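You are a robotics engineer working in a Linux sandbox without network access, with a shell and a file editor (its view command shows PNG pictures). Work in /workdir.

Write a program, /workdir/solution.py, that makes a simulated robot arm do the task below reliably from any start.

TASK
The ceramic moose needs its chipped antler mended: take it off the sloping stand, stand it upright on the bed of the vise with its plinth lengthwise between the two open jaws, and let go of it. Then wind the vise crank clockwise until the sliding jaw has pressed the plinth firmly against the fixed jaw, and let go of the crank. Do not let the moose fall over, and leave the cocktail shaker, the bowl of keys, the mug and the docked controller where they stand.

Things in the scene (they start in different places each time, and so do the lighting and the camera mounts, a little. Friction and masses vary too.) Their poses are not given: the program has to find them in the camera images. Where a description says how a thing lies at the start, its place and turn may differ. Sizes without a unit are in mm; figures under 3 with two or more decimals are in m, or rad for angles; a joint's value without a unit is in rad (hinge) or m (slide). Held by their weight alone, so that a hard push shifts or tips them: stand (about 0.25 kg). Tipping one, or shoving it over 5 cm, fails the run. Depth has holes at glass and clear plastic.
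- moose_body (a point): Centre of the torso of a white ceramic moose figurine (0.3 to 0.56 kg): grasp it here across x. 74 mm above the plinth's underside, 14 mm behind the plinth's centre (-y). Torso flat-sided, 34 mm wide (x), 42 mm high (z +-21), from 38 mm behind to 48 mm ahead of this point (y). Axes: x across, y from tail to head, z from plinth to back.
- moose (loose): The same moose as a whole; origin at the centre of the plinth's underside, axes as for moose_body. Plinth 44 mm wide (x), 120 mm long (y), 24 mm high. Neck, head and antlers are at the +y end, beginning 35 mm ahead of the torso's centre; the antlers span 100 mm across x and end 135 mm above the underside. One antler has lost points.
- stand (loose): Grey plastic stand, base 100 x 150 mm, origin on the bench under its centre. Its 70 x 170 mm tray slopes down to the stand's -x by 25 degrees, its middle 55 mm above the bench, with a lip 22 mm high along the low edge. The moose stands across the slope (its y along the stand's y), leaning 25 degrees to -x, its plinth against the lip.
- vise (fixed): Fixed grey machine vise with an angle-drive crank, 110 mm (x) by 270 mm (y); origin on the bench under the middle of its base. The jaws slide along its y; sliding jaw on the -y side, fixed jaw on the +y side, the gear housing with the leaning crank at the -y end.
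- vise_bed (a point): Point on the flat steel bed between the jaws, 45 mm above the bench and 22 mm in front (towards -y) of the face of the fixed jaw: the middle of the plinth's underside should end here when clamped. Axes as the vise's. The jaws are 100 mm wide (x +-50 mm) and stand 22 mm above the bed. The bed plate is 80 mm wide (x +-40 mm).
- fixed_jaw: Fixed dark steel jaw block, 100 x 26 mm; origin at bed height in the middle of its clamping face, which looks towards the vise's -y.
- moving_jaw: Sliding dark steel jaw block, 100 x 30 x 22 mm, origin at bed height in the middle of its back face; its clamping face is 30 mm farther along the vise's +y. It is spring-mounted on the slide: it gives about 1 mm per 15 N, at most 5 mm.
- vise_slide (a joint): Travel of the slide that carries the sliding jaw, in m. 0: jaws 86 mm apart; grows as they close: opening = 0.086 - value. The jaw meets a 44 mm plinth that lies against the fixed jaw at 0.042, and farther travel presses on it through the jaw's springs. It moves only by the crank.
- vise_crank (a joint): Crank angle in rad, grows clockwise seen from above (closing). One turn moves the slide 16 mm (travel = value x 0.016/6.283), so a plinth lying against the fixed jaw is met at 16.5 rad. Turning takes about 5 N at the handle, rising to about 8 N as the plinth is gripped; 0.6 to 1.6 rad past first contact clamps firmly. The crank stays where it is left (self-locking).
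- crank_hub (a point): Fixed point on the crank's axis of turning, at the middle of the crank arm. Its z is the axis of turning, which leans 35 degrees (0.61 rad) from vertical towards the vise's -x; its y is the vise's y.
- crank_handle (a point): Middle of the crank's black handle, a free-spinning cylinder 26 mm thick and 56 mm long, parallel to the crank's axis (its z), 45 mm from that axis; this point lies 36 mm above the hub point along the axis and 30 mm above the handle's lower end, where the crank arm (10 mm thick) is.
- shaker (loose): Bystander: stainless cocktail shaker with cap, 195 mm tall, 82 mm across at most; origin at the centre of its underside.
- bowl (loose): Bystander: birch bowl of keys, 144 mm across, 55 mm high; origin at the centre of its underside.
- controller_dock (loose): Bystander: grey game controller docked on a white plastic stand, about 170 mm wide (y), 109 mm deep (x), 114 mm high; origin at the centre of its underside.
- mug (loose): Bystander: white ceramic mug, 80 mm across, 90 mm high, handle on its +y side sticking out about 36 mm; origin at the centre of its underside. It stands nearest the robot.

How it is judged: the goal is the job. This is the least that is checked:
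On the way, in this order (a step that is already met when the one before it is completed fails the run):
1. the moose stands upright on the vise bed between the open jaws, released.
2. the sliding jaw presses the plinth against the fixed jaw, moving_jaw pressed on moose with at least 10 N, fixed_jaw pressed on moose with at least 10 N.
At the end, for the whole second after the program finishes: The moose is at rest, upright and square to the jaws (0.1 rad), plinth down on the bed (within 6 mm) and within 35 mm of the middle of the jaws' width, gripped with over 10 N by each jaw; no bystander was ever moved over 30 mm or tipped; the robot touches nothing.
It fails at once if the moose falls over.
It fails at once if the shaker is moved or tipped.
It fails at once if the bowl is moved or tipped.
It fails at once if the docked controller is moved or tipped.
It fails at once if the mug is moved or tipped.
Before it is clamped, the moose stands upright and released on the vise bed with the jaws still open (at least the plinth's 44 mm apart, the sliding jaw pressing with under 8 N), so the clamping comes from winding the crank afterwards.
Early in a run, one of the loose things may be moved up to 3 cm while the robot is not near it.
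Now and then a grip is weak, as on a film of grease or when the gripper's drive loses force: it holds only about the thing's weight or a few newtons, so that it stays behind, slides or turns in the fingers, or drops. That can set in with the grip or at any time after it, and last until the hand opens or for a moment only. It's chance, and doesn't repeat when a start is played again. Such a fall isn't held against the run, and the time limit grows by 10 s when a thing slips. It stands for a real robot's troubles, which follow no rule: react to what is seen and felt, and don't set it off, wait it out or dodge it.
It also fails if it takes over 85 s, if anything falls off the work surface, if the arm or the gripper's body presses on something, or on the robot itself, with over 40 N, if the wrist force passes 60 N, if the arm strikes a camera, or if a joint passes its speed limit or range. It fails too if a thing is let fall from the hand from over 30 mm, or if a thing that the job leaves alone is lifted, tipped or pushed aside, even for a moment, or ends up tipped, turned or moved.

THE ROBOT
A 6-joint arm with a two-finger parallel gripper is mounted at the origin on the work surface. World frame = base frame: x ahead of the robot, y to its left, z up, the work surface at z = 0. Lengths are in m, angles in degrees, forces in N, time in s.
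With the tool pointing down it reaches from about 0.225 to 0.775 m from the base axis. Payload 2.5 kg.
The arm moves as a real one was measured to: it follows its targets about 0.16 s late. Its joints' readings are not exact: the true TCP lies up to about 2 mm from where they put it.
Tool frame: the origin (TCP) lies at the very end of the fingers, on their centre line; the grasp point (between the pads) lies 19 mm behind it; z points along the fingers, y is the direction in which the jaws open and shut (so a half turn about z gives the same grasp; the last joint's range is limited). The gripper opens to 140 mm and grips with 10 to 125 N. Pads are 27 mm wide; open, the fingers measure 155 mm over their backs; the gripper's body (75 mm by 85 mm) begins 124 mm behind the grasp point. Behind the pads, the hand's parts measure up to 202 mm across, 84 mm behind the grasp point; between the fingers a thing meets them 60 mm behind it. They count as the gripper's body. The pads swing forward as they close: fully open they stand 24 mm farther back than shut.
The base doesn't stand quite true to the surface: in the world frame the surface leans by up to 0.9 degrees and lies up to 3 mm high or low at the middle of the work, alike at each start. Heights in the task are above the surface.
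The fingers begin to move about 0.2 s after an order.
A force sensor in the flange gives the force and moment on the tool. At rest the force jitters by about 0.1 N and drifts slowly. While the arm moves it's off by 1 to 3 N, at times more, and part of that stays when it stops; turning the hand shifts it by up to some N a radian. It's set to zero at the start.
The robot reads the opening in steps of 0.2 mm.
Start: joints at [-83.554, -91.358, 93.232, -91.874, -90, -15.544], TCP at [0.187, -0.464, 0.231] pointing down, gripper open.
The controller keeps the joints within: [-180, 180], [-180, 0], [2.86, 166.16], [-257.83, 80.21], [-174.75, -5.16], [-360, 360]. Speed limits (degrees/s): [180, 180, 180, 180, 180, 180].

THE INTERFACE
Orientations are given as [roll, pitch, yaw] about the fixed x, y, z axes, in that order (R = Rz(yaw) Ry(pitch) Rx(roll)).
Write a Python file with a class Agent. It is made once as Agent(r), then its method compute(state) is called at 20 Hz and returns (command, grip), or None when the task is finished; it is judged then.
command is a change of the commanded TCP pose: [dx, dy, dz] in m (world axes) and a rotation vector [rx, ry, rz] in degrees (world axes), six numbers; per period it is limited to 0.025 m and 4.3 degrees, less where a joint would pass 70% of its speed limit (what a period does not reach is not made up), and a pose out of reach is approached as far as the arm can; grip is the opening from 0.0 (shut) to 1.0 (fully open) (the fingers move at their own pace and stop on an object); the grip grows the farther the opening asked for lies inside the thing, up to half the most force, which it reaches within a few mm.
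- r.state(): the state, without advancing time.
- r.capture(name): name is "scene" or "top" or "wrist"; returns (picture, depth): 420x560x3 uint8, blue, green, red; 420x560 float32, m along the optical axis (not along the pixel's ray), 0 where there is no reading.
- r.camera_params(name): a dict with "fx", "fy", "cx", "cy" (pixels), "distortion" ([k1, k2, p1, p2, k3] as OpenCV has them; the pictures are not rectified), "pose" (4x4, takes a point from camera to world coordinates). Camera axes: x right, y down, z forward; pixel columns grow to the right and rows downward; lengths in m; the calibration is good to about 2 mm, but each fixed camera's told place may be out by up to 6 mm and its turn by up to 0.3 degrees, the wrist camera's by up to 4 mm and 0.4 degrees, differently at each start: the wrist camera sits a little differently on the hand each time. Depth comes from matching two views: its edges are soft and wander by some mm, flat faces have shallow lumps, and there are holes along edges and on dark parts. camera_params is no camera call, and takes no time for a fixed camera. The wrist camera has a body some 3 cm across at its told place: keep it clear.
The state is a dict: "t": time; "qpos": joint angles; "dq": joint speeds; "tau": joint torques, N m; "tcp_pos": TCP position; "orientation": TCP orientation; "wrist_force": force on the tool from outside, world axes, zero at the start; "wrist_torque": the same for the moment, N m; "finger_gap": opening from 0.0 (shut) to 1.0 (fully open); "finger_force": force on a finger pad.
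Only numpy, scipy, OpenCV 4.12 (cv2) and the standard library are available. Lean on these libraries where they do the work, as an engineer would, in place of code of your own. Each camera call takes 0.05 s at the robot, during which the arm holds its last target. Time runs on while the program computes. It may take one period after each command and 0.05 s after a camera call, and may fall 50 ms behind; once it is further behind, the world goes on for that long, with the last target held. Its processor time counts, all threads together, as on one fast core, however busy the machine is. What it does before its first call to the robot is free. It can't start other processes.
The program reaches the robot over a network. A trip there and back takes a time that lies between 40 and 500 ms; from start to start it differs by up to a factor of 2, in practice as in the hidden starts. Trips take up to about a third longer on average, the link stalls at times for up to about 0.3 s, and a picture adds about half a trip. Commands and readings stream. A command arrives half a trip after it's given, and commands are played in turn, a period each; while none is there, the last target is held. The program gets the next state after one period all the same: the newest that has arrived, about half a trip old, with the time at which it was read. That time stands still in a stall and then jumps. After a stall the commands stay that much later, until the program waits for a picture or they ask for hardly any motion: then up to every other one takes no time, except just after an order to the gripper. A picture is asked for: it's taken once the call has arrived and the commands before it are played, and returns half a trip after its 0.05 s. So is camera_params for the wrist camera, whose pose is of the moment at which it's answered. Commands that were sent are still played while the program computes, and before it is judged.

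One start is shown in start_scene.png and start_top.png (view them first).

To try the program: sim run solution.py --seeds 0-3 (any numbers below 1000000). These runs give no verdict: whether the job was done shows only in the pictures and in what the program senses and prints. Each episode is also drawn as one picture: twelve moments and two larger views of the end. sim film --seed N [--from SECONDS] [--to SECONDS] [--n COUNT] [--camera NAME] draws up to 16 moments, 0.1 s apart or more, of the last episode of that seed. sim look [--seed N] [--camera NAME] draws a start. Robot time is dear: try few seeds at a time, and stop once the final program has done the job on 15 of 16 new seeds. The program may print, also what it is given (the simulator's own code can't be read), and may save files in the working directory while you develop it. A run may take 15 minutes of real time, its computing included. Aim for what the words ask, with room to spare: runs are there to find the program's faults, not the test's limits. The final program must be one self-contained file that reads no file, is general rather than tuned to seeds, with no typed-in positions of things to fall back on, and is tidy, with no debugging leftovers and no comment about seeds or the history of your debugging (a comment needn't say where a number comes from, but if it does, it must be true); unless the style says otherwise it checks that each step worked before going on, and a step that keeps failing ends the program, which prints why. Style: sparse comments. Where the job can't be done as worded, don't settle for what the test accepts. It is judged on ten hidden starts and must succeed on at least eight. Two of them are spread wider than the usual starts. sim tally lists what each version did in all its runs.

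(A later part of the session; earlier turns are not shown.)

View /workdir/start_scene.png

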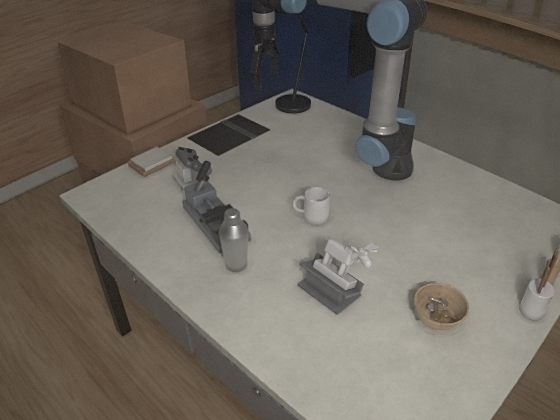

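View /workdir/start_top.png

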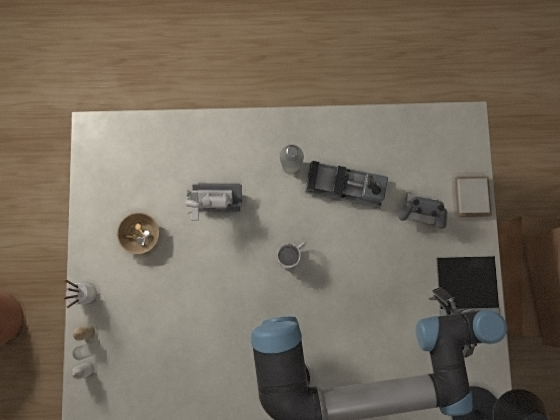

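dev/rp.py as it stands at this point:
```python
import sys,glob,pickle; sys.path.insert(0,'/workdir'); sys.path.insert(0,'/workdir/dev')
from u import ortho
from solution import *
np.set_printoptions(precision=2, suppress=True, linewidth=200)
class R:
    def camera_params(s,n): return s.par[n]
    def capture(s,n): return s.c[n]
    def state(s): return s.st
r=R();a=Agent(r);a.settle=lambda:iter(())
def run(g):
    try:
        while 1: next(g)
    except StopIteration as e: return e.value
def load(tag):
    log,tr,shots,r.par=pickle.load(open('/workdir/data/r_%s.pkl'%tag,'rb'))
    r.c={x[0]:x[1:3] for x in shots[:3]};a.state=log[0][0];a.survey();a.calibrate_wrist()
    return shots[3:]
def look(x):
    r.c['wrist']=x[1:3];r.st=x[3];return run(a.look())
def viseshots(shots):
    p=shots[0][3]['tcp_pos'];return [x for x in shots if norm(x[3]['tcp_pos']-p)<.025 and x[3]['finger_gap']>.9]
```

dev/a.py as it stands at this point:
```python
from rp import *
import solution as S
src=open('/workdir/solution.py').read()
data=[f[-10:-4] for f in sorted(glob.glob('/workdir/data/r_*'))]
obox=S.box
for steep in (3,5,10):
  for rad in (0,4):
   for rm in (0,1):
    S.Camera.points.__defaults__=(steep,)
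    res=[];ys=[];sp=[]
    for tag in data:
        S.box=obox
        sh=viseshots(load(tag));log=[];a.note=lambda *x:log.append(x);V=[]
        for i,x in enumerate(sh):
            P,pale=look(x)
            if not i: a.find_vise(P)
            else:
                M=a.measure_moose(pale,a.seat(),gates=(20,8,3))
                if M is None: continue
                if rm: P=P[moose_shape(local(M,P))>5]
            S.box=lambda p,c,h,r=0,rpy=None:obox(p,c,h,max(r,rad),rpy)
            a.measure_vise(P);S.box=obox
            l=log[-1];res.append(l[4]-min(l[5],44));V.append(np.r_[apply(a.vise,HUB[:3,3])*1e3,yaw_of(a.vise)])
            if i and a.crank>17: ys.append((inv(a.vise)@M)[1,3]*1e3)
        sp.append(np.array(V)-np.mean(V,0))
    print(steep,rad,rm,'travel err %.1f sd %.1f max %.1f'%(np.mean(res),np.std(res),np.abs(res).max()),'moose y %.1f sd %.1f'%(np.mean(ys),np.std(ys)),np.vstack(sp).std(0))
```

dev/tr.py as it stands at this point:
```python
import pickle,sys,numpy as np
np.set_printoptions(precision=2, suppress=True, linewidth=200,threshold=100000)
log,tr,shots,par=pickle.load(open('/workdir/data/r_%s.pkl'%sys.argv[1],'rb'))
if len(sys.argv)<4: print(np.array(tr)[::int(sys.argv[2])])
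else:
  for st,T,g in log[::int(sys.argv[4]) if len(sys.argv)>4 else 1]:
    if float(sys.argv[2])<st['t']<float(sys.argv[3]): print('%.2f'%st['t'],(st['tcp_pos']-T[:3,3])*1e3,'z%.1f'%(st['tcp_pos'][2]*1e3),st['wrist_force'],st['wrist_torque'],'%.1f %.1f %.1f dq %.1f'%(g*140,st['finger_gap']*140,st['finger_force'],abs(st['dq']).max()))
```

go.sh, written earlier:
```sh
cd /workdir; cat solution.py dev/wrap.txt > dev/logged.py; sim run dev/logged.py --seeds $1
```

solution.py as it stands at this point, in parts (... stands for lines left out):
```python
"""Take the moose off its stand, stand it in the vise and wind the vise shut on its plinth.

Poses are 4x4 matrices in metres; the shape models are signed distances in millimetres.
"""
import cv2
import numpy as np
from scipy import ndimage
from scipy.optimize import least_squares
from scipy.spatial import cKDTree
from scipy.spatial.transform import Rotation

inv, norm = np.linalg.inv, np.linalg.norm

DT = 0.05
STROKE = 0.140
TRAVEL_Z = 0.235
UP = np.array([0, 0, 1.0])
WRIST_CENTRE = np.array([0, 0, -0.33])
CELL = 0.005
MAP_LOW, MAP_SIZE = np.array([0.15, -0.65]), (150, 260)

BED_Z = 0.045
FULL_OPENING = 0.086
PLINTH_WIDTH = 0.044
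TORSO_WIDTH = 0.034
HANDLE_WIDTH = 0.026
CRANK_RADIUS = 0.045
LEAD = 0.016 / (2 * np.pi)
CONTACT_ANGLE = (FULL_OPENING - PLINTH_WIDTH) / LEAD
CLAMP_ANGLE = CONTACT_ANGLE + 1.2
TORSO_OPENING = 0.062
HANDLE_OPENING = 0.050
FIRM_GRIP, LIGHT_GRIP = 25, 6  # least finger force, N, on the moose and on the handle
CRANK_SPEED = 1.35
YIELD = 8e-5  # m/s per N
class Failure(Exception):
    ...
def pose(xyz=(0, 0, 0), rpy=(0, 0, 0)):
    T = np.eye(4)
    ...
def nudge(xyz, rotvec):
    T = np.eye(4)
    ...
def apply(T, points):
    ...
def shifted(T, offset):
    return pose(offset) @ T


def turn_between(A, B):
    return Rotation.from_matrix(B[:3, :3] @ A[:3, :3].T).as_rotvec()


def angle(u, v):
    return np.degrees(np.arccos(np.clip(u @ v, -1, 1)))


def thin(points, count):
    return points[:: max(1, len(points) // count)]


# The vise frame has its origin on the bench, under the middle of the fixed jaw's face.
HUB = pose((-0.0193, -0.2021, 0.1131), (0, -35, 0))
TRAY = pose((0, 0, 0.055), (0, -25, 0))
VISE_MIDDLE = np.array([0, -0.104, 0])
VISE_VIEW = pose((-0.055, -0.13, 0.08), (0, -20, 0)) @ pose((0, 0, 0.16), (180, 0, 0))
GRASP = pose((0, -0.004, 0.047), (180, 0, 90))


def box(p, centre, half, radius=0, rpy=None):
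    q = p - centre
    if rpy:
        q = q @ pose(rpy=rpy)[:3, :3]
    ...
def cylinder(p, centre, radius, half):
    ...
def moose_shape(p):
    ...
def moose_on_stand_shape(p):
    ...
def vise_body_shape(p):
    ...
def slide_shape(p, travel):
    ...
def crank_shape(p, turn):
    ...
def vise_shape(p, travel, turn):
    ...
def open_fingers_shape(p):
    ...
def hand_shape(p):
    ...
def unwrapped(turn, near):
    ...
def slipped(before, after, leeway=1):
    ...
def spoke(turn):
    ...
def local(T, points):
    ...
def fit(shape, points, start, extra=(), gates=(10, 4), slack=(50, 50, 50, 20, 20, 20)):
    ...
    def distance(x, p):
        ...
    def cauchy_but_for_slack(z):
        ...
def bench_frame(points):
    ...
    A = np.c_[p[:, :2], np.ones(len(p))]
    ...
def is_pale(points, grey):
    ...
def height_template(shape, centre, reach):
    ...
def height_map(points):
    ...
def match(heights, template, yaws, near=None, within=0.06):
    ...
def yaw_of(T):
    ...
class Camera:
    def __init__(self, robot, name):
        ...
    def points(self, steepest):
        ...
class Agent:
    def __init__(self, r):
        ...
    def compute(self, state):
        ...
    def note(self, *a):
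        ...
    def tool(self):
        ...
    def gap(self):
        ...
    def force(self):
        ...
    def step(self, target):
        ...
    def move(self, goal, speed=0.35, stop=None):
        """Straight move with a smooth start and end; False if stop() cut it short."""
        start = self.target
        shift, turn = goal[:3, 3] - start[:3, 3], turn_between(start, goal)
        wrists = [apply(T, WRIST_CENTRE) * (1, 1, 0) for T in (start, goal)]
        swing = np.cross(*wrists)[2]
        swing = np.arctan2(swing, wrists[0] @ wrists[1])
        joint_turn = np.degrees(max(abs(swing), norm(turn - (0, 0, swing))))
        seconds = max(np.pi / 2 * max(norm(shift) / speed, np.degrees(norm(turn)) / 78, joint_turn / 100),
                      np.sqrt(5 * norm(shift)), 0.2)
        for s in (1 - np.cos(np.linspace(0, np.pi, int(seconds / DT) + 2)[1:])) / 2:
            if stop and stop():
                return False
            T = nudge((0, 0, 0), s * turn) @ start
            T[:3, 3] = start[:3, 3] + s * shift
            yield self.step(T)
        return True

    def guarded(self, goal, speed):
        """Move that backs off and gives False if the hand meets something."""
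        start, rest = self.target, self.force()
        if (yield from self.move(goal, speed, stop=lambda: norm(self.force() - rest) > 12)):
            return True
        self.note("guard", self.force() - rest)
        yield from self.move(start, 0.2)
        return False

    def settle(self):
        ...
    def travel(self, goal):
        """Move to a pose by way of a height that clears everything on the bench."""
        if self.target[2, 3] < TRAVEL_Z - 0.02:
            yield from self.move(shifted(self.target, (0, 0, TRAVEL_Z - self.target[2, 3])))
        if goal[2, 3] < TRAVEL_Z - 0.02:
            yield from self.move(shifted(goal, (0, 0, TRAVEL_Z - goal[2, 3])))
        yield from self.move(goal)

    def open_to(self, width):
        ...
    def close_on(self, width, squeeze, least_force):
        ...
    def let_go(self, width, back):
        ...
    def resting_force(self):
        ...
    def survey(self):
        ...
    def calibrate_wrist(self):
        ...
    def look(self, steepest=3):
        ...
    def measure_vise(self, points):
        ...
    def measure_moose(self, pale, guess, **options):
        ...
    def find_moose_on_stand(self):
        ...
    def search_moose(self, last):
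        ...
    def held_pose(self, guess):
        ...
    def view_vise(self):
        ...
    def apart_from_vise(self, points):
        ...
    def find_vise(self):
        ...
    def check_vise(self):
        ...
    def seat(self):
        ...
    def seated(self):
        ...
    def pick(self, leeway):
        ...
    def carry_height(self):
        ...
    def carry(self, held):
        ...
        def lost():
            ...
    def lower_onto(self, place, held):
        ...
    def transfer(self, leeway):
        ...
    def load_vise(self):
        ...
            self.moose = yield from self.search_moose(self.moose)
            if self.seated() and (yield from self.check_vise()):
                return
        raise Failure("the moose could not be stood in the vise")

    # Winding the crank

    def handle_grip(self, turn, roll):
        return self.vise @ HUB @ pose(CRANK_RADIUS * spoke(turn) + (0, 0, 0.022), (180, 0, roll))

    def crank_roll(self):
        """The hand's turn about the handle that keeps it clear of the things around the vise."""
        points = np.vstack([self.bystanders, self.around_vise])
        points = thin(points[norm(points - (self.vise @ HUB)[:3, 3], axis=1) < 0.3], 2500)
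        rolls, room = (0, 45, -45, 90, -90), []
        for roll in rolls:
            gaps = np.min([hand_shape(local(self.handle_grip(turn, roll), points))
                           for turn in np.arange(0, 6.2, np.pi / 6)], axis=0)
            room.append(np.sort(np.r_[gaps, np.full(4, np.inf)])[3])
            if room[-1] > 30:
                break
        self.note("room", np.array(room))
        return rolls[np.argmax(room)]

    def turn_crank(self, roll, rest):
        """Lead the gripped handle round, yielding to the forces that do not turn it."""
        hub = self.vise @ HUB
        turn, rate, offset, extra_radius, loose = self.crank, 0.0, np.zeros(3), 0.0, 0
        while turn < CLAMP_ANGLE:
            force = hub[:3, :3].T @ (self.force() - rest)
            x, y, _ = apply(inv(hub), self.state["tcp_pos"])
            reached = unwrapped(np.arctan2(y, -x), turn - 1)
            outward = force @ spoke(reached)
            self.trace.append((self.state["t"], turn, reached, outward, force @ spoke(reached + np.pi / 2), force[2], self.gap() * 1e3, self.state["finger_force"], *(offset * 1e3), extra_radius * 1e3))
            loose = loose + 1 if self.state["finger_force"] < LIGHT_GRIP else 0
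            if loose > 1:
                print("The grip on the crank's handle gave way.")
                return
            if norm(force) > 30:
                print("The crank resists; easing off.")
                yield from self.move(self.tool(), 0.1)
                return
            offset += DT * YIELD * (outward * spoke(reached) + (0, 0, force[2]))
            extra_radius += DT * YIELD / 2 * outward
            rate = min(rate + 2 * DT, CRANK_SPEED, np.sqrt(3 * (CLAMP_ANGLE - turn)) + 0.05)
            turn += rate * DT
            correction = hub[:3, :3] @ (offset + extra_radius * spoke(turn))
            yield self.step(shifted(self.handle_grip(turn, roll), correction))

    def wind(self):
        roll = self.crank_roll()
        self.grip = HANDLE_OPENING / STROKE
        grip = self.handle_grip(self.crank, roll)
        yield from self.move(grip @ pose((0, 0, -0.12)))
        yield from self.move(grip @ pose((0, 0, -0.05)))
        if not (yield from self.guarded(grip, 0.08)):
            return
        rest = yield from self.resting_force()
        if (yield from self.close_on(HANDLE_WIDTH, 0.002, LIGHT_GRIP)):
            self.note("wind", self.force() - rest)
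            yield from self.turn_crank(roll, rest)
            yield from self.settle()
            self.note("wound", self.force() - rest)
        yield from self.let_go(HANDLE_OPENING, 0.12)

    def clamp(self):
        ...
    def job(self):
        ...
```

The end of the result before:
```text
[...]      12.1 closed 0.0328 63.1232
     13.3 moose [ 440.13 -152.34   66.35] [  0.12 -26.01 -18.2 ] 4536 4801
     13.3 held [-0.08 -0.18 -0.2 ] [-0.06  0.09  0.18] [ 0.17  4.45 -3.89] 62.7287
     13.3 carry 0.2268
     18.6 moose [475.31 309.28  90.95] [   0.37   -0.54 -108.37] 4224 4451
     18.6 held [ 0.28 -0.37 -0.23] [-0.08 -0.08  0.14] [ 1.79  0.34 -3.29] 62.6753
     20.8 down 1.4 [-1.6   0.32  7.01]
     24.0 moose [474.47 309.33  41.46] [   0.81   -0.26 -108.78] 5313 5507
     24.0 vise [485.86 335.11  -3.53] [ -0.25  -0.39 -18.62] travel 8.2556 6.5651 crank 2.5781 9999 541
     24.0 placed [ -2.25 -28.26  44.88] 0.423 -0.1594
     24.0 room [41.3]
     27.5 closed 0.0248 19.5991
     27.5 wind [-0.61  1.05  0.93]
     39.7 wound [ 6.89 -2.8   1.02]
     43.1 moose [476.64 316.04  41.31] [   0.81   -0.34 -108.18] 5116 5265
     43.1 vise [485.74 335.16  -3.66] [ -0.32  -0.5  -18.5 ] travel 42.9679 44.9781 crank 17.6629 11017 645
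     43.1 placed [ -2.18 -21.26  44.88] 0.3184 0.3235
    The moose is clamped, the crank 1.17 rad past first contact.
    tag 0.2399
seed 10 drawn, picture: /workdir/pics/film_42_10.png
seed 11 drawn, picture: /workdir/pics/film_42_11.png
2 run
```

```bash
cd /workdir/dev; cat > kin.py <<'E'
from rp import *
def fk(q,P):
    d=[P[0],0,0,P[1],P[2],P[3]];A=[0,-.425,-.3922,0,0,0];al=[90,0,0,90,-90,0];T=pose(rpy=(0,0,180));o=[]
    for i in range(6): T=T@pose((0,0,d[i]),(0,0,q[i]))@pose((A[i],0,0),(al[i],0,0));o.append(T)
    return o
if __name__=='__main__':
  S=[]
  for f in sorted(glob.glob('/workdir/data/r_*')):
    log=pickle.load(open(f,'rb'))[0];S+=[l[0] for l in log[::80]]
    q=np.array([l[0]['qpos'] for l in log]);dq=np.abs([l[0]['dq'] for l in log]);i,j=np.unravel_index(dq.argmax(),dq.shape)
    print(f[-10:-4],q.min(0).round(),q.max(0).round(),'dq',dq.max().round(),'j',j,'t',log[i][0]['t'])
  s=least_squares(lambda P:np.concatenate([fk(x['qpos'],P)[-1][:3,3]-x['tcp_pos'] for x in S]),[.1,.1,.1,.3]);print(s.x.round(4).tolist(),abs(s.fun).max())
  print(fk(S[0]['qpos'],s.x)[-1][:3,:3].T@pose(rpy=S[0]['orientation'])[:3,:3])
E
python3 kin.py
```

```text
0.2315 [ -88. -129.   93. -148.  -90. -110.] [  4. -88. 141. -92. -55. -16.] dq 95.0 j 3 t 11.3667
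0.2322 [ -84. -116.   85. -150.  -95.  -98.] [  5. -67. 129. -92. -54. -16.] dq 108.0 j 3 t 12.425
0.2347 [ -84. -125.   69. -165. -102. -122.] [  7. -69. 143. -87. -76.  23.] dq 99.0 j 5 t 6.6167
0.2399 [ -84. -138.   78. -151. -116. -130.] [ 30. -78. 149. -85. -73.  47.] dq 115.0 j 5 t 6.6583
0.2425 [ -84. -120.   82. -149.  -97. -159.] [  1. -75. 135. -92. -56. -16.] dq 93.0 j 3 t 12.5333
0.2434 [ -84. -131.   80. -161. -109. -106.] [ 19. -74. 147. -92. -82.  32.] dq 101.0 j 5 t 6.45
0.2441 [ -86. -126.   83. -142. -111.  -76.] [ 34. -78. 146. -92. -55. -16.] dq 79.0 j 3 t 12.6917
0.2536 [ -84. -109.   63. -164.  -95.  -82.] [ 19. -66. 133. -84. -70.   0.] dq 108.0 j 3 t 13.5
0.2575 [ -84. -112.   83. -148. -100. -123.] [  9. -77. 125. -92. -55. -16.] dq 109.0 j 3 t 12.0667
0.2647 [ -84. -133.   68. -155. -120. -181.] [ 42. -67. 138. -88. -64.  55.] dq 124.0 j 5 t 8.075
0.2699 [ -84. -148.   84. -159.  -96. -178.] [  4. -81. 153. -91. -64.  18.] dq 106.0 j 5 t 6.55
0.2709 [ -84. -125.   51. -166. -104. -111.] [ 24. -62. 137. -78. -79.  28.] dq 100.0 j 5 t 6.6
[0.1631, 0.134, 0.0998, 0.3439] 0.00014183658463295945
[[ 0.  1. -0.]
 [-1.  0.  0.]
 [ 0.  0.  1.]]
```

```bash
cd /workdir; python3 - <<'E'
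s=open('solution.py').read()
def rep(a,b):
    global s
    assert s.count(a)==1,a
    s=s.replace(a,b)
rep("WRIST_CENTRE = np.array([0, 0, -0.33])\n","")
rep("\nBED_Z = 0.045","""
SHOULDER_Z, UPPER_ARM, FOREARM = 0.163, 0.425, 0.392
WRIST_SIDEWAYS, WRIST_LINK, WRIST_TO_TCP = 0.134, 0.100, 0.344

BED_Z = 0.045""")
rep('''def angle(u, v):''','''def between(A, B, share):
    T = nudge((0, 0, 0), share * turn_between(A, B)) @ A
    T[:3, 3] = A[:3, 3] + share * (B[:3, 3] - A[:3, 3])
    return T


def wrist_centre(T):
    return T[:3, 3] - WRIST_TO_TCP * T[:3, 2]


def joint_angles(T):
    """The arm's joint angles in rad for a tool pose, elbow up."""
    x, y, z = T[:3, :3].T
    wrist = wrist_centre(T)
    base = np.arctan2(wrist[1], wrist[0]) - np.arcsin(min(1, WRIST_SIDEWAYS / norm(wrist[:2])))
    ahead, side = np.array([np.cos(base), np.sin(base), 0]), np.array([-np.sin(base), np.cos(base), 0])
    link = np.cross(z, side) / norm(np.cross(z, side))
    forearm_end = wrist - WRIST_LINK * link
    u, v = forearm_end @ ahead, forearm_end[2] - SHOULDER_Z
    elbow = np.arccos(np.clip((u * u + v * v - UPPER_ARM ** 2 - FOREARM ** 2) / (2 * UPPER_ARM * FOREARM), -1, 1))
    shoulder = -np.arctan2(v, u) - np.arctan2(FOREARM * np.sin(elbow), UPPER_ARM + FOREARM * np.cos(elbow))
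    bend = -np.arctan2(link[2], link @ ahead) - np.pi / 2 - shoulder - elbow
    return np.array([base, shoulder, elbow, bend, -np.arccos(z @ side), np.arctan2(y @ link, x @ link)])


def clear_of_base(T):
    return norm(wrist_centre(T)[:2]) > WRIST_SIDEWAYS + 0.025 and joint_angles(T)[2] < np.radians(160)


def angle(u, v):''')
a=s.index("        shift, turn = goal[:3, 3]"); b=s.index("        return True\n\n    def guarded")
s=s[:a]+'''        length, turn = norm((goal - start)[:3, 3]), np.degrees(norm(turn_between(start, goal)))
        joints = np.unwrap([joint_angles(between(start, goal, s)) for s in ease(10)], axis=0)
        joint_seconds = 10 * np.degrees(np.abs(np.diff(joints, axis=0)).max()) / 105
        seconds = max(np.pi / 2 * max(length / speed, turn / 78), joint_seconds, np.sqrt(5 * length), 0.2)
        for s in ease(int(seconds / DT) + 1)[1:]:
            if stop and stop():
                return False
            yield self.step(between(start, goal, s))
'''+s[b:]
rep('''def wrist_centre(T):''','''def ease(steps):
    return (1 - np.cos(np.linspace(0, np.pi, steps + 1))) / 2


def wrist_centre(T):''')
a=s.index("    def handle_grip"); b=s.index("    def turn_crank")
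s=s[:a]+'''    def handle_grip(self, turn, hold):
        return self.vise @ HUB @ pose(CRANK_RADIUS * spoke(turn) + (0, 0, 0.022)) @ hold

    def choose_hold(self):
        """The hand's bearing on the handle that keeps the arm off its base and the hand off the bystanders."""
        points = np.vstack([self.bystanders, self.around_vise])
        points = thin(points[norm(points - (self.vise @ HUB)[:3, 3], axis=1) < 0.3], 2000)
        best, most_room = None, -np.inf
        for pitch, roll in product((0, 20, -20), (0, 45, -45, 90, -90)):
            hold = pose(rpy=(180, 0, roll)) @ pose(rpy=(0, pitch, 0))
            circuit = [self.handle_grip(turn, hold) for turn in np.arange(12) * np.pi / 6]
            if not all(clear_of_base(T @ OFF_HANDLE) for T in circuit):
                continue
            gaps = np.min([hand_shape(local(T, points)) for T in circuit], axis=0)
            room = np.sort(np.r_[gaps, np.full(4, np.inf)])[3]  # a few stray points do not count
            self.note("room", roll, pitch, room)
            if room > most_room + 3:
                best, most_room = hold, room
            if room > 30:
                break
        if best is None:
            raise Failure("the crank is out of reach")
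        return best

'''+s[b:]
s=s.replace("self.handle_grip(turn, roll)","self.handle_grip(turn, hold)").replace("turn_crank(self, roll, rest)","turn_crank(self, hold, rest)").replace("self.turn_crank(roll, rest)","self.turn_crank(hold, rest)")
rep("roll = self.crank_roll()","hold = self.choose_hold()")
rep('''        grip = self.handle_grip(self.crank, roll)
        yield from self.move(grip @ pose((0, 0, -0.12)))
        yield from self.move(grip @ pose((0, 0, -0.05)))
''','''        grip = self.handle_grip(self.crank, hold)
        yield from self.travel(grip @ OFF_HANDLE)
''')
rep("self.let_go(HANDLE_OPENING, 0.12)","self.let_go(HANDLE_OPENING, -OFF_HANDLE[2, 3])")
rep("GRASP = pose(","OFF_HANDLE = pose((0, 0, -0.06))\nGRASP = pose(")
rep('import cv2\n','from itertools import product\n\nimport cv2\n')
rep('''        if self.target[2, 3] < TRAVEL_Z - 0.02:
''','''        if self.target[2, 3] < TRAVEL_Z - 0.01:
''')
rep("if goal[2, 3] < TRAVEL_Z - 0.02:","if goal[2, 3] < TRAVEL_Z - 0.01:")
rep("TRAVEL_Z = 0.235","TRAVEL_Z = 0.23")
open('solution.py','w').write(s)
E
cd dev; cat > a.py <<'E'
from rp import *
log=pickle.load(open('/workdir/data/r_0.2647.pkl','rb'))[0]
for l in log[::150]: print(np.degrees(joint_angles(pose(l[0]['tcp_pos'],l[0]['orientation'])))-l[0]['qpos'])
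a.bystanders=a.around_vise=np.zeros((0,3))
for x in (.38,.41,.44,.48):
  for y in (-.12,.08,.12,.2):
    o=[]
    for yaw in (-30,-15,0,15,30):
        a.vise=pose((x,y,0),(0,0,yaw))@pose(-VISE_MIDDLE);L=[];a.note=lambda *v:L.append(v[1:3])
        try: h=a.choose_hold()
        except Failure: L=['none']
        o.append((L[-1],bool(clear_of_base(a.vise@VISE_VIEW))))
    print(x,y,o)
E
python3 a.py
```

```text
[ 0.   -0.   -0.02  0.02 -0.   31.09]
[ -0.01  -0.    -0.02   0.03   0.   351.52]
[ -0.01  -0.01  -0.01   0.03   0.   338.67]
[ -0.01  -0.01  -0.01   0.03   0.   342.96]
[  0.    -0.01  -0.01   0.02  -0.   -83.38]
[  0.01  -0.02  -0.01   0.03  -0.   -90.7 ]
[  0.01  -0.02  -0.01   0.03  -0.   -66.5 ]
[  0.01  -0.01  -0.01   0.03  -0.   -91.38]
0.38 -0.12 [((90, 20), True), ((45, 20), True), ((0, 0), True), ((0, 0), True), ((0, 0), True)]
0.38 0.08 [((-45, 20), True), ((-90, 20), True), ((90, 20), True), ((45, 20), True), ((0, 0), True)]
0.38 0.12 [((0, 20), True), ((-45, 20), True), ((-90, 20), True), ((90, 20), True), ((0, 0), True)]
0.38 0.2 [((0, 0), True), ((-45, 20), True), ((-90, 20), True), ((90, 20), True), ((0, 0), True)]
0.41 -0.12 [((90, 20), True), ((45, 20), True), ((0, 0), True), ((0, 0), True), ((0, 0), True)]
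0.41 0.08 [((-45, 20), True), ((-90, 20), True), ((90, 20), True), ((0, 0), True), ((0, 0), True)]
0.41 0.12 [((0, 0), True), ((-45, 20), True), ((90, 20), True), ((45, 20), True), ((0, 0), True)]
0.41 0.2 [((0, 0), True), ((0, 0), True), ((-90, 20), True), ((90, 20), True), ((0, 0), True)]
0.44 -0.12 [((90, 20), True), ((0, 0), True), ((0, 0), True), ((0, 0), True), ((0, 0), True)]
0.44 0.08 [((0, 0), True), ((-90, 20), True), ((90, 20), True), ((0, 0), True), ((0, 0), True)]
0.44 0.12 [((0, 0), True), ((-45, 20), True), ((90, 20), True), ((0, 0), True), ((0, 0), True)]
0.44 0.2 [((0, 0), True), ((0, 0), True), ((0, 0), True), ((0, 0), True), ((0, 0), True)]
0.48 -0.12 [((0, 0), True), ((0, 0), True), ((0, 0), True), ((0, 0), True), ((0, 0), True)]
0.48 0.08 [((0, 0), True), ((0, 0), True), ((0, 0), True), ((0, 0), True), ((0, 0), True)]
0.48 0.12 [((0, 0), True), ((0, 0), True), ((0, 0), True), ((0, 0), True), ((0, 0), True)]
0.48 0.2 [((0, 0), True), ((0, 0), True), ((0, 0), True), ((0, 0), True), ((0, 0), True)]
```

```bash
cd /workdir; sed -i 's/product((0, 20, -20)/product((0, -20, 20)/; s/, np.arctan2(y @ link, x @ link)\])/, -np.arctan2(y @ link, x @ link)])/; s/TRAVEL_Z = 0.23/TRAVEL_Z = 0.24/; s/TRAVEL_Z - 0.01/TRAVEL_Z - 0.02/' solution.py; cd dev; python3 a.py | cut -c1-120 | sed -n '1,3p;9,20p'; cd ..; cp solution.py /tmp/keep.py; sed -i 's/product((0, -20, 20)/product((-20,)/' solution.py; bash dev/go.sh 15; cp /tmp/keep.py solution.py; bash dev/go.sh 29-31
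```

```text
[ 0.   -0.   -0.02  0.02 -0.    0.  ]
[-0.01 -0.   -0.02  0.03  0.   -0.01]
[-0.01 -0.01 -0.01  0.03  0.   -0.01]
0.38 -0.12 [((0, -20), True), ((0, -20), True), ((0, 0), True), ((0, 0), True), ((0, 0), True)]
0.38 0.08 [((0, -20), True), ((0, -20), True), ((0, -20), True), ((0, -20), True), ((0, 0), True)]
0.38 0.12 [((0, -20), True), ((0, -20), True), ((0, -20), True), ((0, -20), True), ((0, 0), True)]
0.38 0.2 [((0, 0), True), ((0, -20), True), ((0, -20), True), ((0, -20), True), ((0, 0), True)]
0.41 -0.12 [((0, -20), True), ((0, -20), True), ((0, 0), True), ((0, 0), True), ((0, 0), True)]
0.41 0.08 [((0, -20), True), ((0, -20), True), ((0, -20), True), ((0, 0), True), ((0, 0), True)]
0.41 0.12 [((0, 0), True), ((0, -20), True), ((0, -20), True), ((0, -20), True), ((0, 0), True)]
0.41 0.2 [((0, 0), True), ((0, 0), True), ((0, -20), True), ((0, -20), True), ((0, 0), True)]
0.44 -0.12 [((0, -20), True), ((0, 0), True), ((0, 0), True), ((0, 0), True), ((0, 0), True)]
0.44 0.08 [((0, 0), True), ((0, -20), True), ((0, -20), True), ((0, 0), True), ((0, 0), True)]
0.44 0.12 [((0, 0), True), ((0, -20), True), ((0, -20), True), ((0, 0), True), ((0, 0), True)]
0.44 0.2 [((0, 0), True), ((0, 0), True), ((0, 0), True), ((0, 0), True), ((0, 0), True)]
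seed 15: ran (40.73 s, 0.86 s of it while the program computed)
  peaks (forces smoothed over 0.04 s; joint_speed as a share of its limit): {'wrist_N': 9.24, 'joint_speed': 0.57}
  printed:
      0.0 survey 0.1517 0.1143 [0.49 0.16] -16.0 [ 0.49 -0.28] -8.0
      0.0 cal [ 0.15 -3.6  -2.65] 0.9381
      4.5 vise [528.73 255.94  -2.95] [  0.12  -0.35 -17.51] travel 24.0138 22.554 crank 8.8569 14858 631
      8.3 moose [ 494.53 -280.57   52.03] [ -0.66 -25.67  -7.27] 4567 4673
      9.8 moose [ 494.93 -279.89   52.01] [ -0.43 -25.64  -7.1 ] 7399 7668
     12.2 closed 0.0328 63.6873
     13.2 moose [ 489.43 -278.42   66.49] [ -0.37 -25.51  -7.  ] 3958 4206
     13.2 held [-0.19  0.42 -0.14] [0.06 0.06 0.12] [-3.05 -4.04 -5.06] 63.2093
     13.2 carry 0.224
     18.9 moose [519.33 229.19  91.5 ] [   0.29    0.04 -107.68] 4450 4705
     18.9 held [-0.22  0.43 -0.17] [ 0.06  0.01 -0.05] [-2.51 -0.01 -3.98] 63.1115
     21.2 down 1.0 [-1.96 -0.74  9.87]
     24.3 moose [518.25 231.08  42.08] [   0.6     0.22 -107.28] 5331 5717
     24.3 vise [528.75 255.35  -2.83] [  0.16  -0.26 -17.59] travel 24.6739 22.5464 crank 8.854 10231 663
     24.3 placed [ -2.46 -26.17  44.99] 0.3419 0.3138
     24.3 room 0 -20 27.9512
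     24.3 room 45 -20 37.1117
     28.2 closed 0.0248 18.8418
     28.2 wind [-1.05 -1.93  3.3 ]
     35.7 wound [ 6.87 -4.53  0.62]
     39.2 moose [519.68 235.85  42.01] [   0.62   -0.02 -107.53] 5362 5593
     39.2 vise [528.74 255.9   -2.9 ] [  0.12  -0.28 -17.51] travel 43.0539 44.9643 crank 17.6574 11585 715
     39.2 placed [ -2.38 -21.75  44.98] 0.3645 -0.0185
    The moose is clamped, the crank 1.16 rad past first contact.
    tag 0.2404
seed 15 drawn, picture: /workdir/pics/film_43_15.png
1 run
seed 29: ran (52.82 s, 1.05 s of it while the program computed)
  peaks (forces smoothed over 0.04 s; joint_speed as a share of its limit): {'wrist_N': 31.94, 'joint_speed': 0.57}
  printed:
      0.0 survey 0.1555 0.1379 [0.51 0.09] -8.0 [ 0.51 -0.35] -8.0
      0.0 cal [-2.66  0.5  -1.48] 0.939
      5.0 vise [528.87 191.15  -1.28] [-0.11 -0.81 -8.55] travel 22.5295 20.6001 crank 8.0897 14136 695
      8.3 moose [ 509.13 -336.41   52.84] [ -0.02 -25.7   -4.88] 4762 5144
     10.1 moose [ 509.21 -336.56   52.93] [ -0.01 -25.75  -5.21] 3858 4313
     12.7 closed 0.0328 62.7637
     14.0 moose [ 503.62 -336.     67.33] [ -0.06 -25.72  -5.12] 4812 5209
     14.0 held [-0.22 -0.2  -0.23] [-0.06 -0.04  0.1 ] [-8.66 -5.6  -6.95] 62.3234
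     14.0 carry 0.2098
     19.8 moose [522.97 163.7   93.42] [  0.74  -0.14 -98.51] 4472 4725
     19.8 held [-0.08 -0.25 -0.15] [-0.06 -0.05  0.14] [-5.72  2.27 -4.  ] 62.2131
     22.6 down -0.4 [-2.61 -0.62 10.79]
     26.0 moose [522.71 165.5   43.73] [  1.06   0.08 -98.21] 5523 5673
     26.0 vise [529.11 190.74  -1.31] [-0.14 -0.75 -8.66] travel 22.1307 21.0241 crank 8.2561 9505 636
     26.0 placed [ -1.94 -26.03  45.01] 0.3831 0.4465
     26.0 room 0 0 28.6723
     26.0 room 45 0 17.3488
     26.0 room -45 0 11.686
     26.0 room 90 0 11.6914
     26.0 room -90 0 11.6914
     26.0 room 0 -20 31.1975
     29.9 closed 0.0248 19.1576
     29.9 wind [-3.44  8.29  4.29]
    The crank resists; easing off.
     34.5 wound [14.81  5.73 -4.14]
     38.2 moose [522.71 165.64  43.72] [  1.05   0.07 -98.13] 5458 5631
     38.2 vise [528.76 190.58  -1.4 ] [-0.18 -0.68 -8.52] travel 33.4974 31.2297 crank 12.2639 10827 519
     38.2 placed [ -1.75 -25.7   45.06] 0.4481 0.3912
     38.2 room 0 0 28.3253
     38.2 room 45 0 16.8334
     38.2 room -45 0 10.9786
     38.2 room 90 0 10.9641
     38.2 room -90 0 10.9641
     38.2 room 0 -20 30.5629
     42.5 closed 0.0248 19.3801
     42.5 wind [-5.08 -1.63  3.11]
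     47.5 wound [ 5.15 -4.03  3.21]
     51.2 moose [523.51 170.2   43.69] [  1.08  -0.18 -98.16] 5716 5880
     51.2 vise [528.94 191.36  -1.19] [-0.09 -0.74 -8.57] travel 43.2258 44.9324 crank 17.6449 11155 672
     51.2 placed [ -1.64 -21.8   44.87] 0.3568 0.4144
    The moose is clamped, the crank 1.15 rad past first contact.
    tag 0.2693
seed 30: ran (44.81 s, 0.92 s of it while the program computed)
  peaks (forces smoothed over 0.04 s; joint_speed as a share of its limit): {'wrist_N': 15.54, 'joint_speed': 0.54}
  printed:
      0.0 survey 0.139 0.1194 [0.48 0.1 ] 8.0 [ 0.54 -0.3 ] -16.0
      0.0 cal [-2.72  0.25  1.92] 0.9497
      4.4 vise [482.69 205.84  -0.87] [-0.06 -1.04  4.45] travel 10.6044 9.3546 crank 3.6736 14822 665
      7.0 moose [ 533.14 -293.47   52.7 ] [  0.05 -25.53 -19.36] 4281 4588
      8.6 moose [ 533.62 -293.6    52.61] [  0.4  -25.55 -19.15] 6928 7454
     11.0 closed 0.0328 63.0526
     12.2 moose [ 528.05 -292.24   66.97] [  0.42 -25.42 -19.02] 4059 4342
     12.2 held [-0.33 -0.57 -0.22] [0.05 0.06 0.13] [ 0.54 -3.55 -4.53] 62.599
     12.2 carry 0.2292
     17.7 moose [482.59 178.02  93.8 ] [  0.92  -0.09 -85.97] 4206 4458
     17.7 held [-0.5  -0.79 -0.2 ] [-0.01  0.02 -0.29] [-1.12 -1.96 -3.56] 62.4653
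     21.0 down -1.6 [-2.36 -0.4  13.31]
     24.4 moose [483.5  180.05  44.18] [  1.31   0.19 -85.24] 5118 5618
     24.4 vise [482.58 206.53  -0.86] [-0.06 -0.93  4.43] travel 9.6056 9.3956 crank 3.6896 10821 609
     24.4 placed [ -0.4  -26.52  45.02] 0.4617 0.3236
     24.4 room 0 0 42.7042
     28.2 closed 0.0248 19.9358
     28.2 wind [-1.76 -3.    1.87]
     39.7 wound [ 5.81 -1.31  2.8 ]
     43.3 moose [483.28 184.69  44.21] [  1.26   0.02 -85.29] 4966 5089
     43.3 vise [482.64 205.89  -0.82] [-0.07 -1.09  4.56] travel 43.8303 45.0051 crank 17.6735 11059 697
     43.3 placed [ -0.19 -21.24  45.02] 0.197 0.1496
    The moose is clamped, the crank 1.18 rad past first contact.
    tag 0.2484
seed 31: ran (44.39 s, 0.86 s of it while the program computed)
  peaks (forces smoothed over 0.04 s; joint_speed as a share of its limit): {'wrist_N': 16.24, 'joint_speed': 0.53}
  printed:
      0.0 survey 0.1429 0.1644 [ 0.66 -0.2 ] -0.0 [0.66 0.22] -16.0
      0.0 cal [ 1.61  3.05 -0.08] 0.9518
      4.0 vise [645.71 -93.14   0.38] [-0.53 -0.78 -0.79] travel 6.3776 4.9821 crank 1.9565 14945 676
      7.1 moose [645.71 219.62  53.61] [  0.03 -25.93 -16.1 ] 4816 4915
      8.6 moose [646.07 219.61  53.63] [  0.22 -26.05 -16.09] 3990 4131
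     11.3 closed 0.0328 63.3867
     12.6 moose [640.32 220.99  67.7 ] [  0.29 -25.83 -16.38] 3905 4115
     12.6 held [-0.3  -0.01 -0.23] [-0.01  0.12 -0.28] [-5.   -2.42 -6.99] 62.8138
     12.6 carry 0.1277
     16.5 moose [ 643.57 -120.26   95.09] [  0.68  -0.57 -90.77] 4654 4891
     16.5 held [-0.13 -0.13 -0.2 ] [-0.05  0.05 -0.25] [-2.88 -0.13 -4.69] 62.8001
     19.3 down 0.0 [-2.36 -0.01 11.55]
     22.8 moose [ 644.69 -120.99   45.71] [  1.1   -0.14 -90.7 ] 5956 6163
     22.8 vise [645.71 -93.42   0.36] [-0.49 -0.7  -0.87] travel 6.8498 5.0198 crank 1.9713 10431 603
     22.8 placed [ -0.05 -27.97  45.12] 0.5277 0.1738
     22.8 room 0 0 70.9966
     26.5 closed 0.0248 20.6807
     26.5 wind [-4.72  4.39  3.53]
     39.2 wound [ 9.15 -1.33  0.02]
     42.9 moose [ 644.45 -114.22   45.62] [  0.99  -0.54 -90.63] 5815 5989
     42.9 vise [645.74 -93.09   0.43] [-0.48 -0.92 -0.78] travel 43.0659 44.9814 crank 17.6642 11708 713
     42.9 placed [ -0.28 -21.52  45.02] 0.0848 0.156
    The moose is clamped, the crank 1.17 rad past first contact.
    tag 0.2448
seed 29 drawn, picture: /workdir/pics/film_46_29.png
seed 30 drawn, picture: /workdir/pics/film_46_30.png
seed 31 drawn, picture: /workdir/pics/film_46_31.png
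3 run
```

```bash
cd /workdir/dev; python3 tr.py 0.2693 4 | head -26; cat > a.py <<'E'
from rp import *
sh=viseshots(load('0.2693'));ims=[]
a.travel=lambda g:iter(());a.open_to=lambda g:iter(());a.note=print
for i,x in enumerate(sh[:2]):
    r.c['wrist']=x[1:3];r.st=x[3]
    if not i: run(a.find_vise());a.moose=a.seat()
    else: run(a.check_vise())
    P,_=run(a.look(8));L=local(a.vise@HUB,P)/1e3;L=L[(L[:,2]>-.012)]
    im=ortho(L,None,(1,0,2),(-.08,-.08),(.08,.08),.0003,(-.01,.07),sz=3);c=spoke(a.crank)*.045
    cv2.circle(im,(int((c[1]+.08)/.0003),int((.08-c[0])/.0003)),43,(255,255,255))
    ims.append(np.vstack([im,cv2.resize(x[1][100:240,270:410],(533,533))]))
cv2.imwrite('/workdir/pics/m.png',np.hstack(ims))
E
python3 a.py
```

View /workdir/pics/m.png

```text
[[ 29.9    8.26   8.25   6.58  -4.12   6.21  24.78  19.16   0.     0.     0.     0.  ]
 [ 30.1    8.31   8.25   6.68  -4.28   6.17  24.78  19.16   0.04   0.1    0.1    0.05]
 [ 30.31   8.44   8.25   6.43  -5.87   7.2   24.78  19.25   0.08   0.2    0.2    0.11]
 [ 30.51   8.65   8.31   7.62  -6.35   5.    24.78  19.15   0.13   0.3    0.31   0.16]
 [ 30.71   8.91   8.44  11.73  -7.36   1.26  24.78  19.11   0.2    0.42   0.38   0.23]
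 [ 30.91   9.18   8.66  18.24  -8.23  -4.6   24.78  19.07   0.34   0.6    0.37   0.35]
 [ 31.1    9.45   8.91  22.87  -7.67  -9.33  24.78  18.96   0.58   0.8    0.27   0.5 ]
 [ 31.3    9.72   9.18  23.89  -6.55 -13.43  24.57  18.64   0.93   0.95   0.09   0.69]
 [ 31.5    9.99   9.44  24.08  -5.76 -12.89  24.57  18.46   1.32   1.    -0.13   0.89]
 [ 31.7   10.26   9.71  21.86  -4.93  -8.48  24.78  18.82   1.69   0.96  -0.32   1.08]
 [ 31.91  10.53   9.98  17.76  -3.8   -2.25  24.78  19.45   1.99   0.84  -0.42   1.24]
 [ 32.11  10.8   10.24  12.88  -4.61   5.02  24.78  20.04   2.2    0.69  -0.41   1.37]
 [ 32.28  11.07  10.46   8.46  -3.79   9.87  24.78  20.42   2.31   0.55  -0.3    1.46]
 [ 32.51  11.34  10.75   3.18  -4.28  12.23  24.78  20.67   2.35   0.46  -0.12   1.51]
 [ 32.7   11.61  11.01  -1.29  -5.22  11.11  24.78  20.58   2.36   0.44   0.07   1.52]
 [ 32.91  11.88  11.3   -7.18  -5.7    6.01  24.78  20.19   2.37   0.49   0.22   1.49]
 [ 33.09  12.15  11.56 -11.83  -5.78  -1.08  24.57  19.54   2.43   0.62   0.27   1.42]
 [ 33.3   12.42  11.86 -17.89  -6.86 -12.14  24.57  18.65   2.58   0.8    0.17   1.31]
 [ 33.51  12.69  12.17 -23.09  -6.78 -20.76  24.57  18.07   2.84   0.98  -0.08   1.15]
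 [ 42.61  12.29  12.26   2.4   -1.83   4.95  24.78  19.38  -0.03  -0.01   0.06   0.02]
 [ 42.82  12.4   12.26   2.71  -2.46   4.95  24.78  19.36  -0.07  -0.02   0.14   0.04]
 [ 43.    12.59  12.29   1.01  -4.74   1.65  24.78  19.29  -0.1   -0.03   0.2    0.05]
 [ 43.23  12.85  12.42   1.28  -5.16  -0.57  24.78  19.2   -0.12  -0.04   0.2    0.06]
 [ 43.42  13.12  12.61   1.3   -5.36  -1.38  24.78  19.2   -0.13  -0.04   0.18   0.07]
 [ 43.62  13.39  12.87   0.9   -5.87  -0.64  24.78  19.23  -0.15  -0.04   0.16   0.08]
 [ 43.82  13.66  13.13   0.02  -5.37  -0.93  24.78  19.24  -0.16  -0.03   0.15   0.08]
vise [528.87 191.15  -1.28] [-0.11 -0.81 -8.55] travel 22.52949981628505 20.600137089612982 crank 8.089654917958844 14136 695
moose [522.71 165.5   43.73] [  1.06   0.08 -98.21] 5523 5673
vise [529.11 190.74  -1.31] [-0.14 -0.75 -8.66] travel 22.130683016888817 21.024070137166422 crank 8.256133036434823 9505 636
placed [ -1.94 -26.03  45.01] 0.3830675969427129 0.44653477617047754
```

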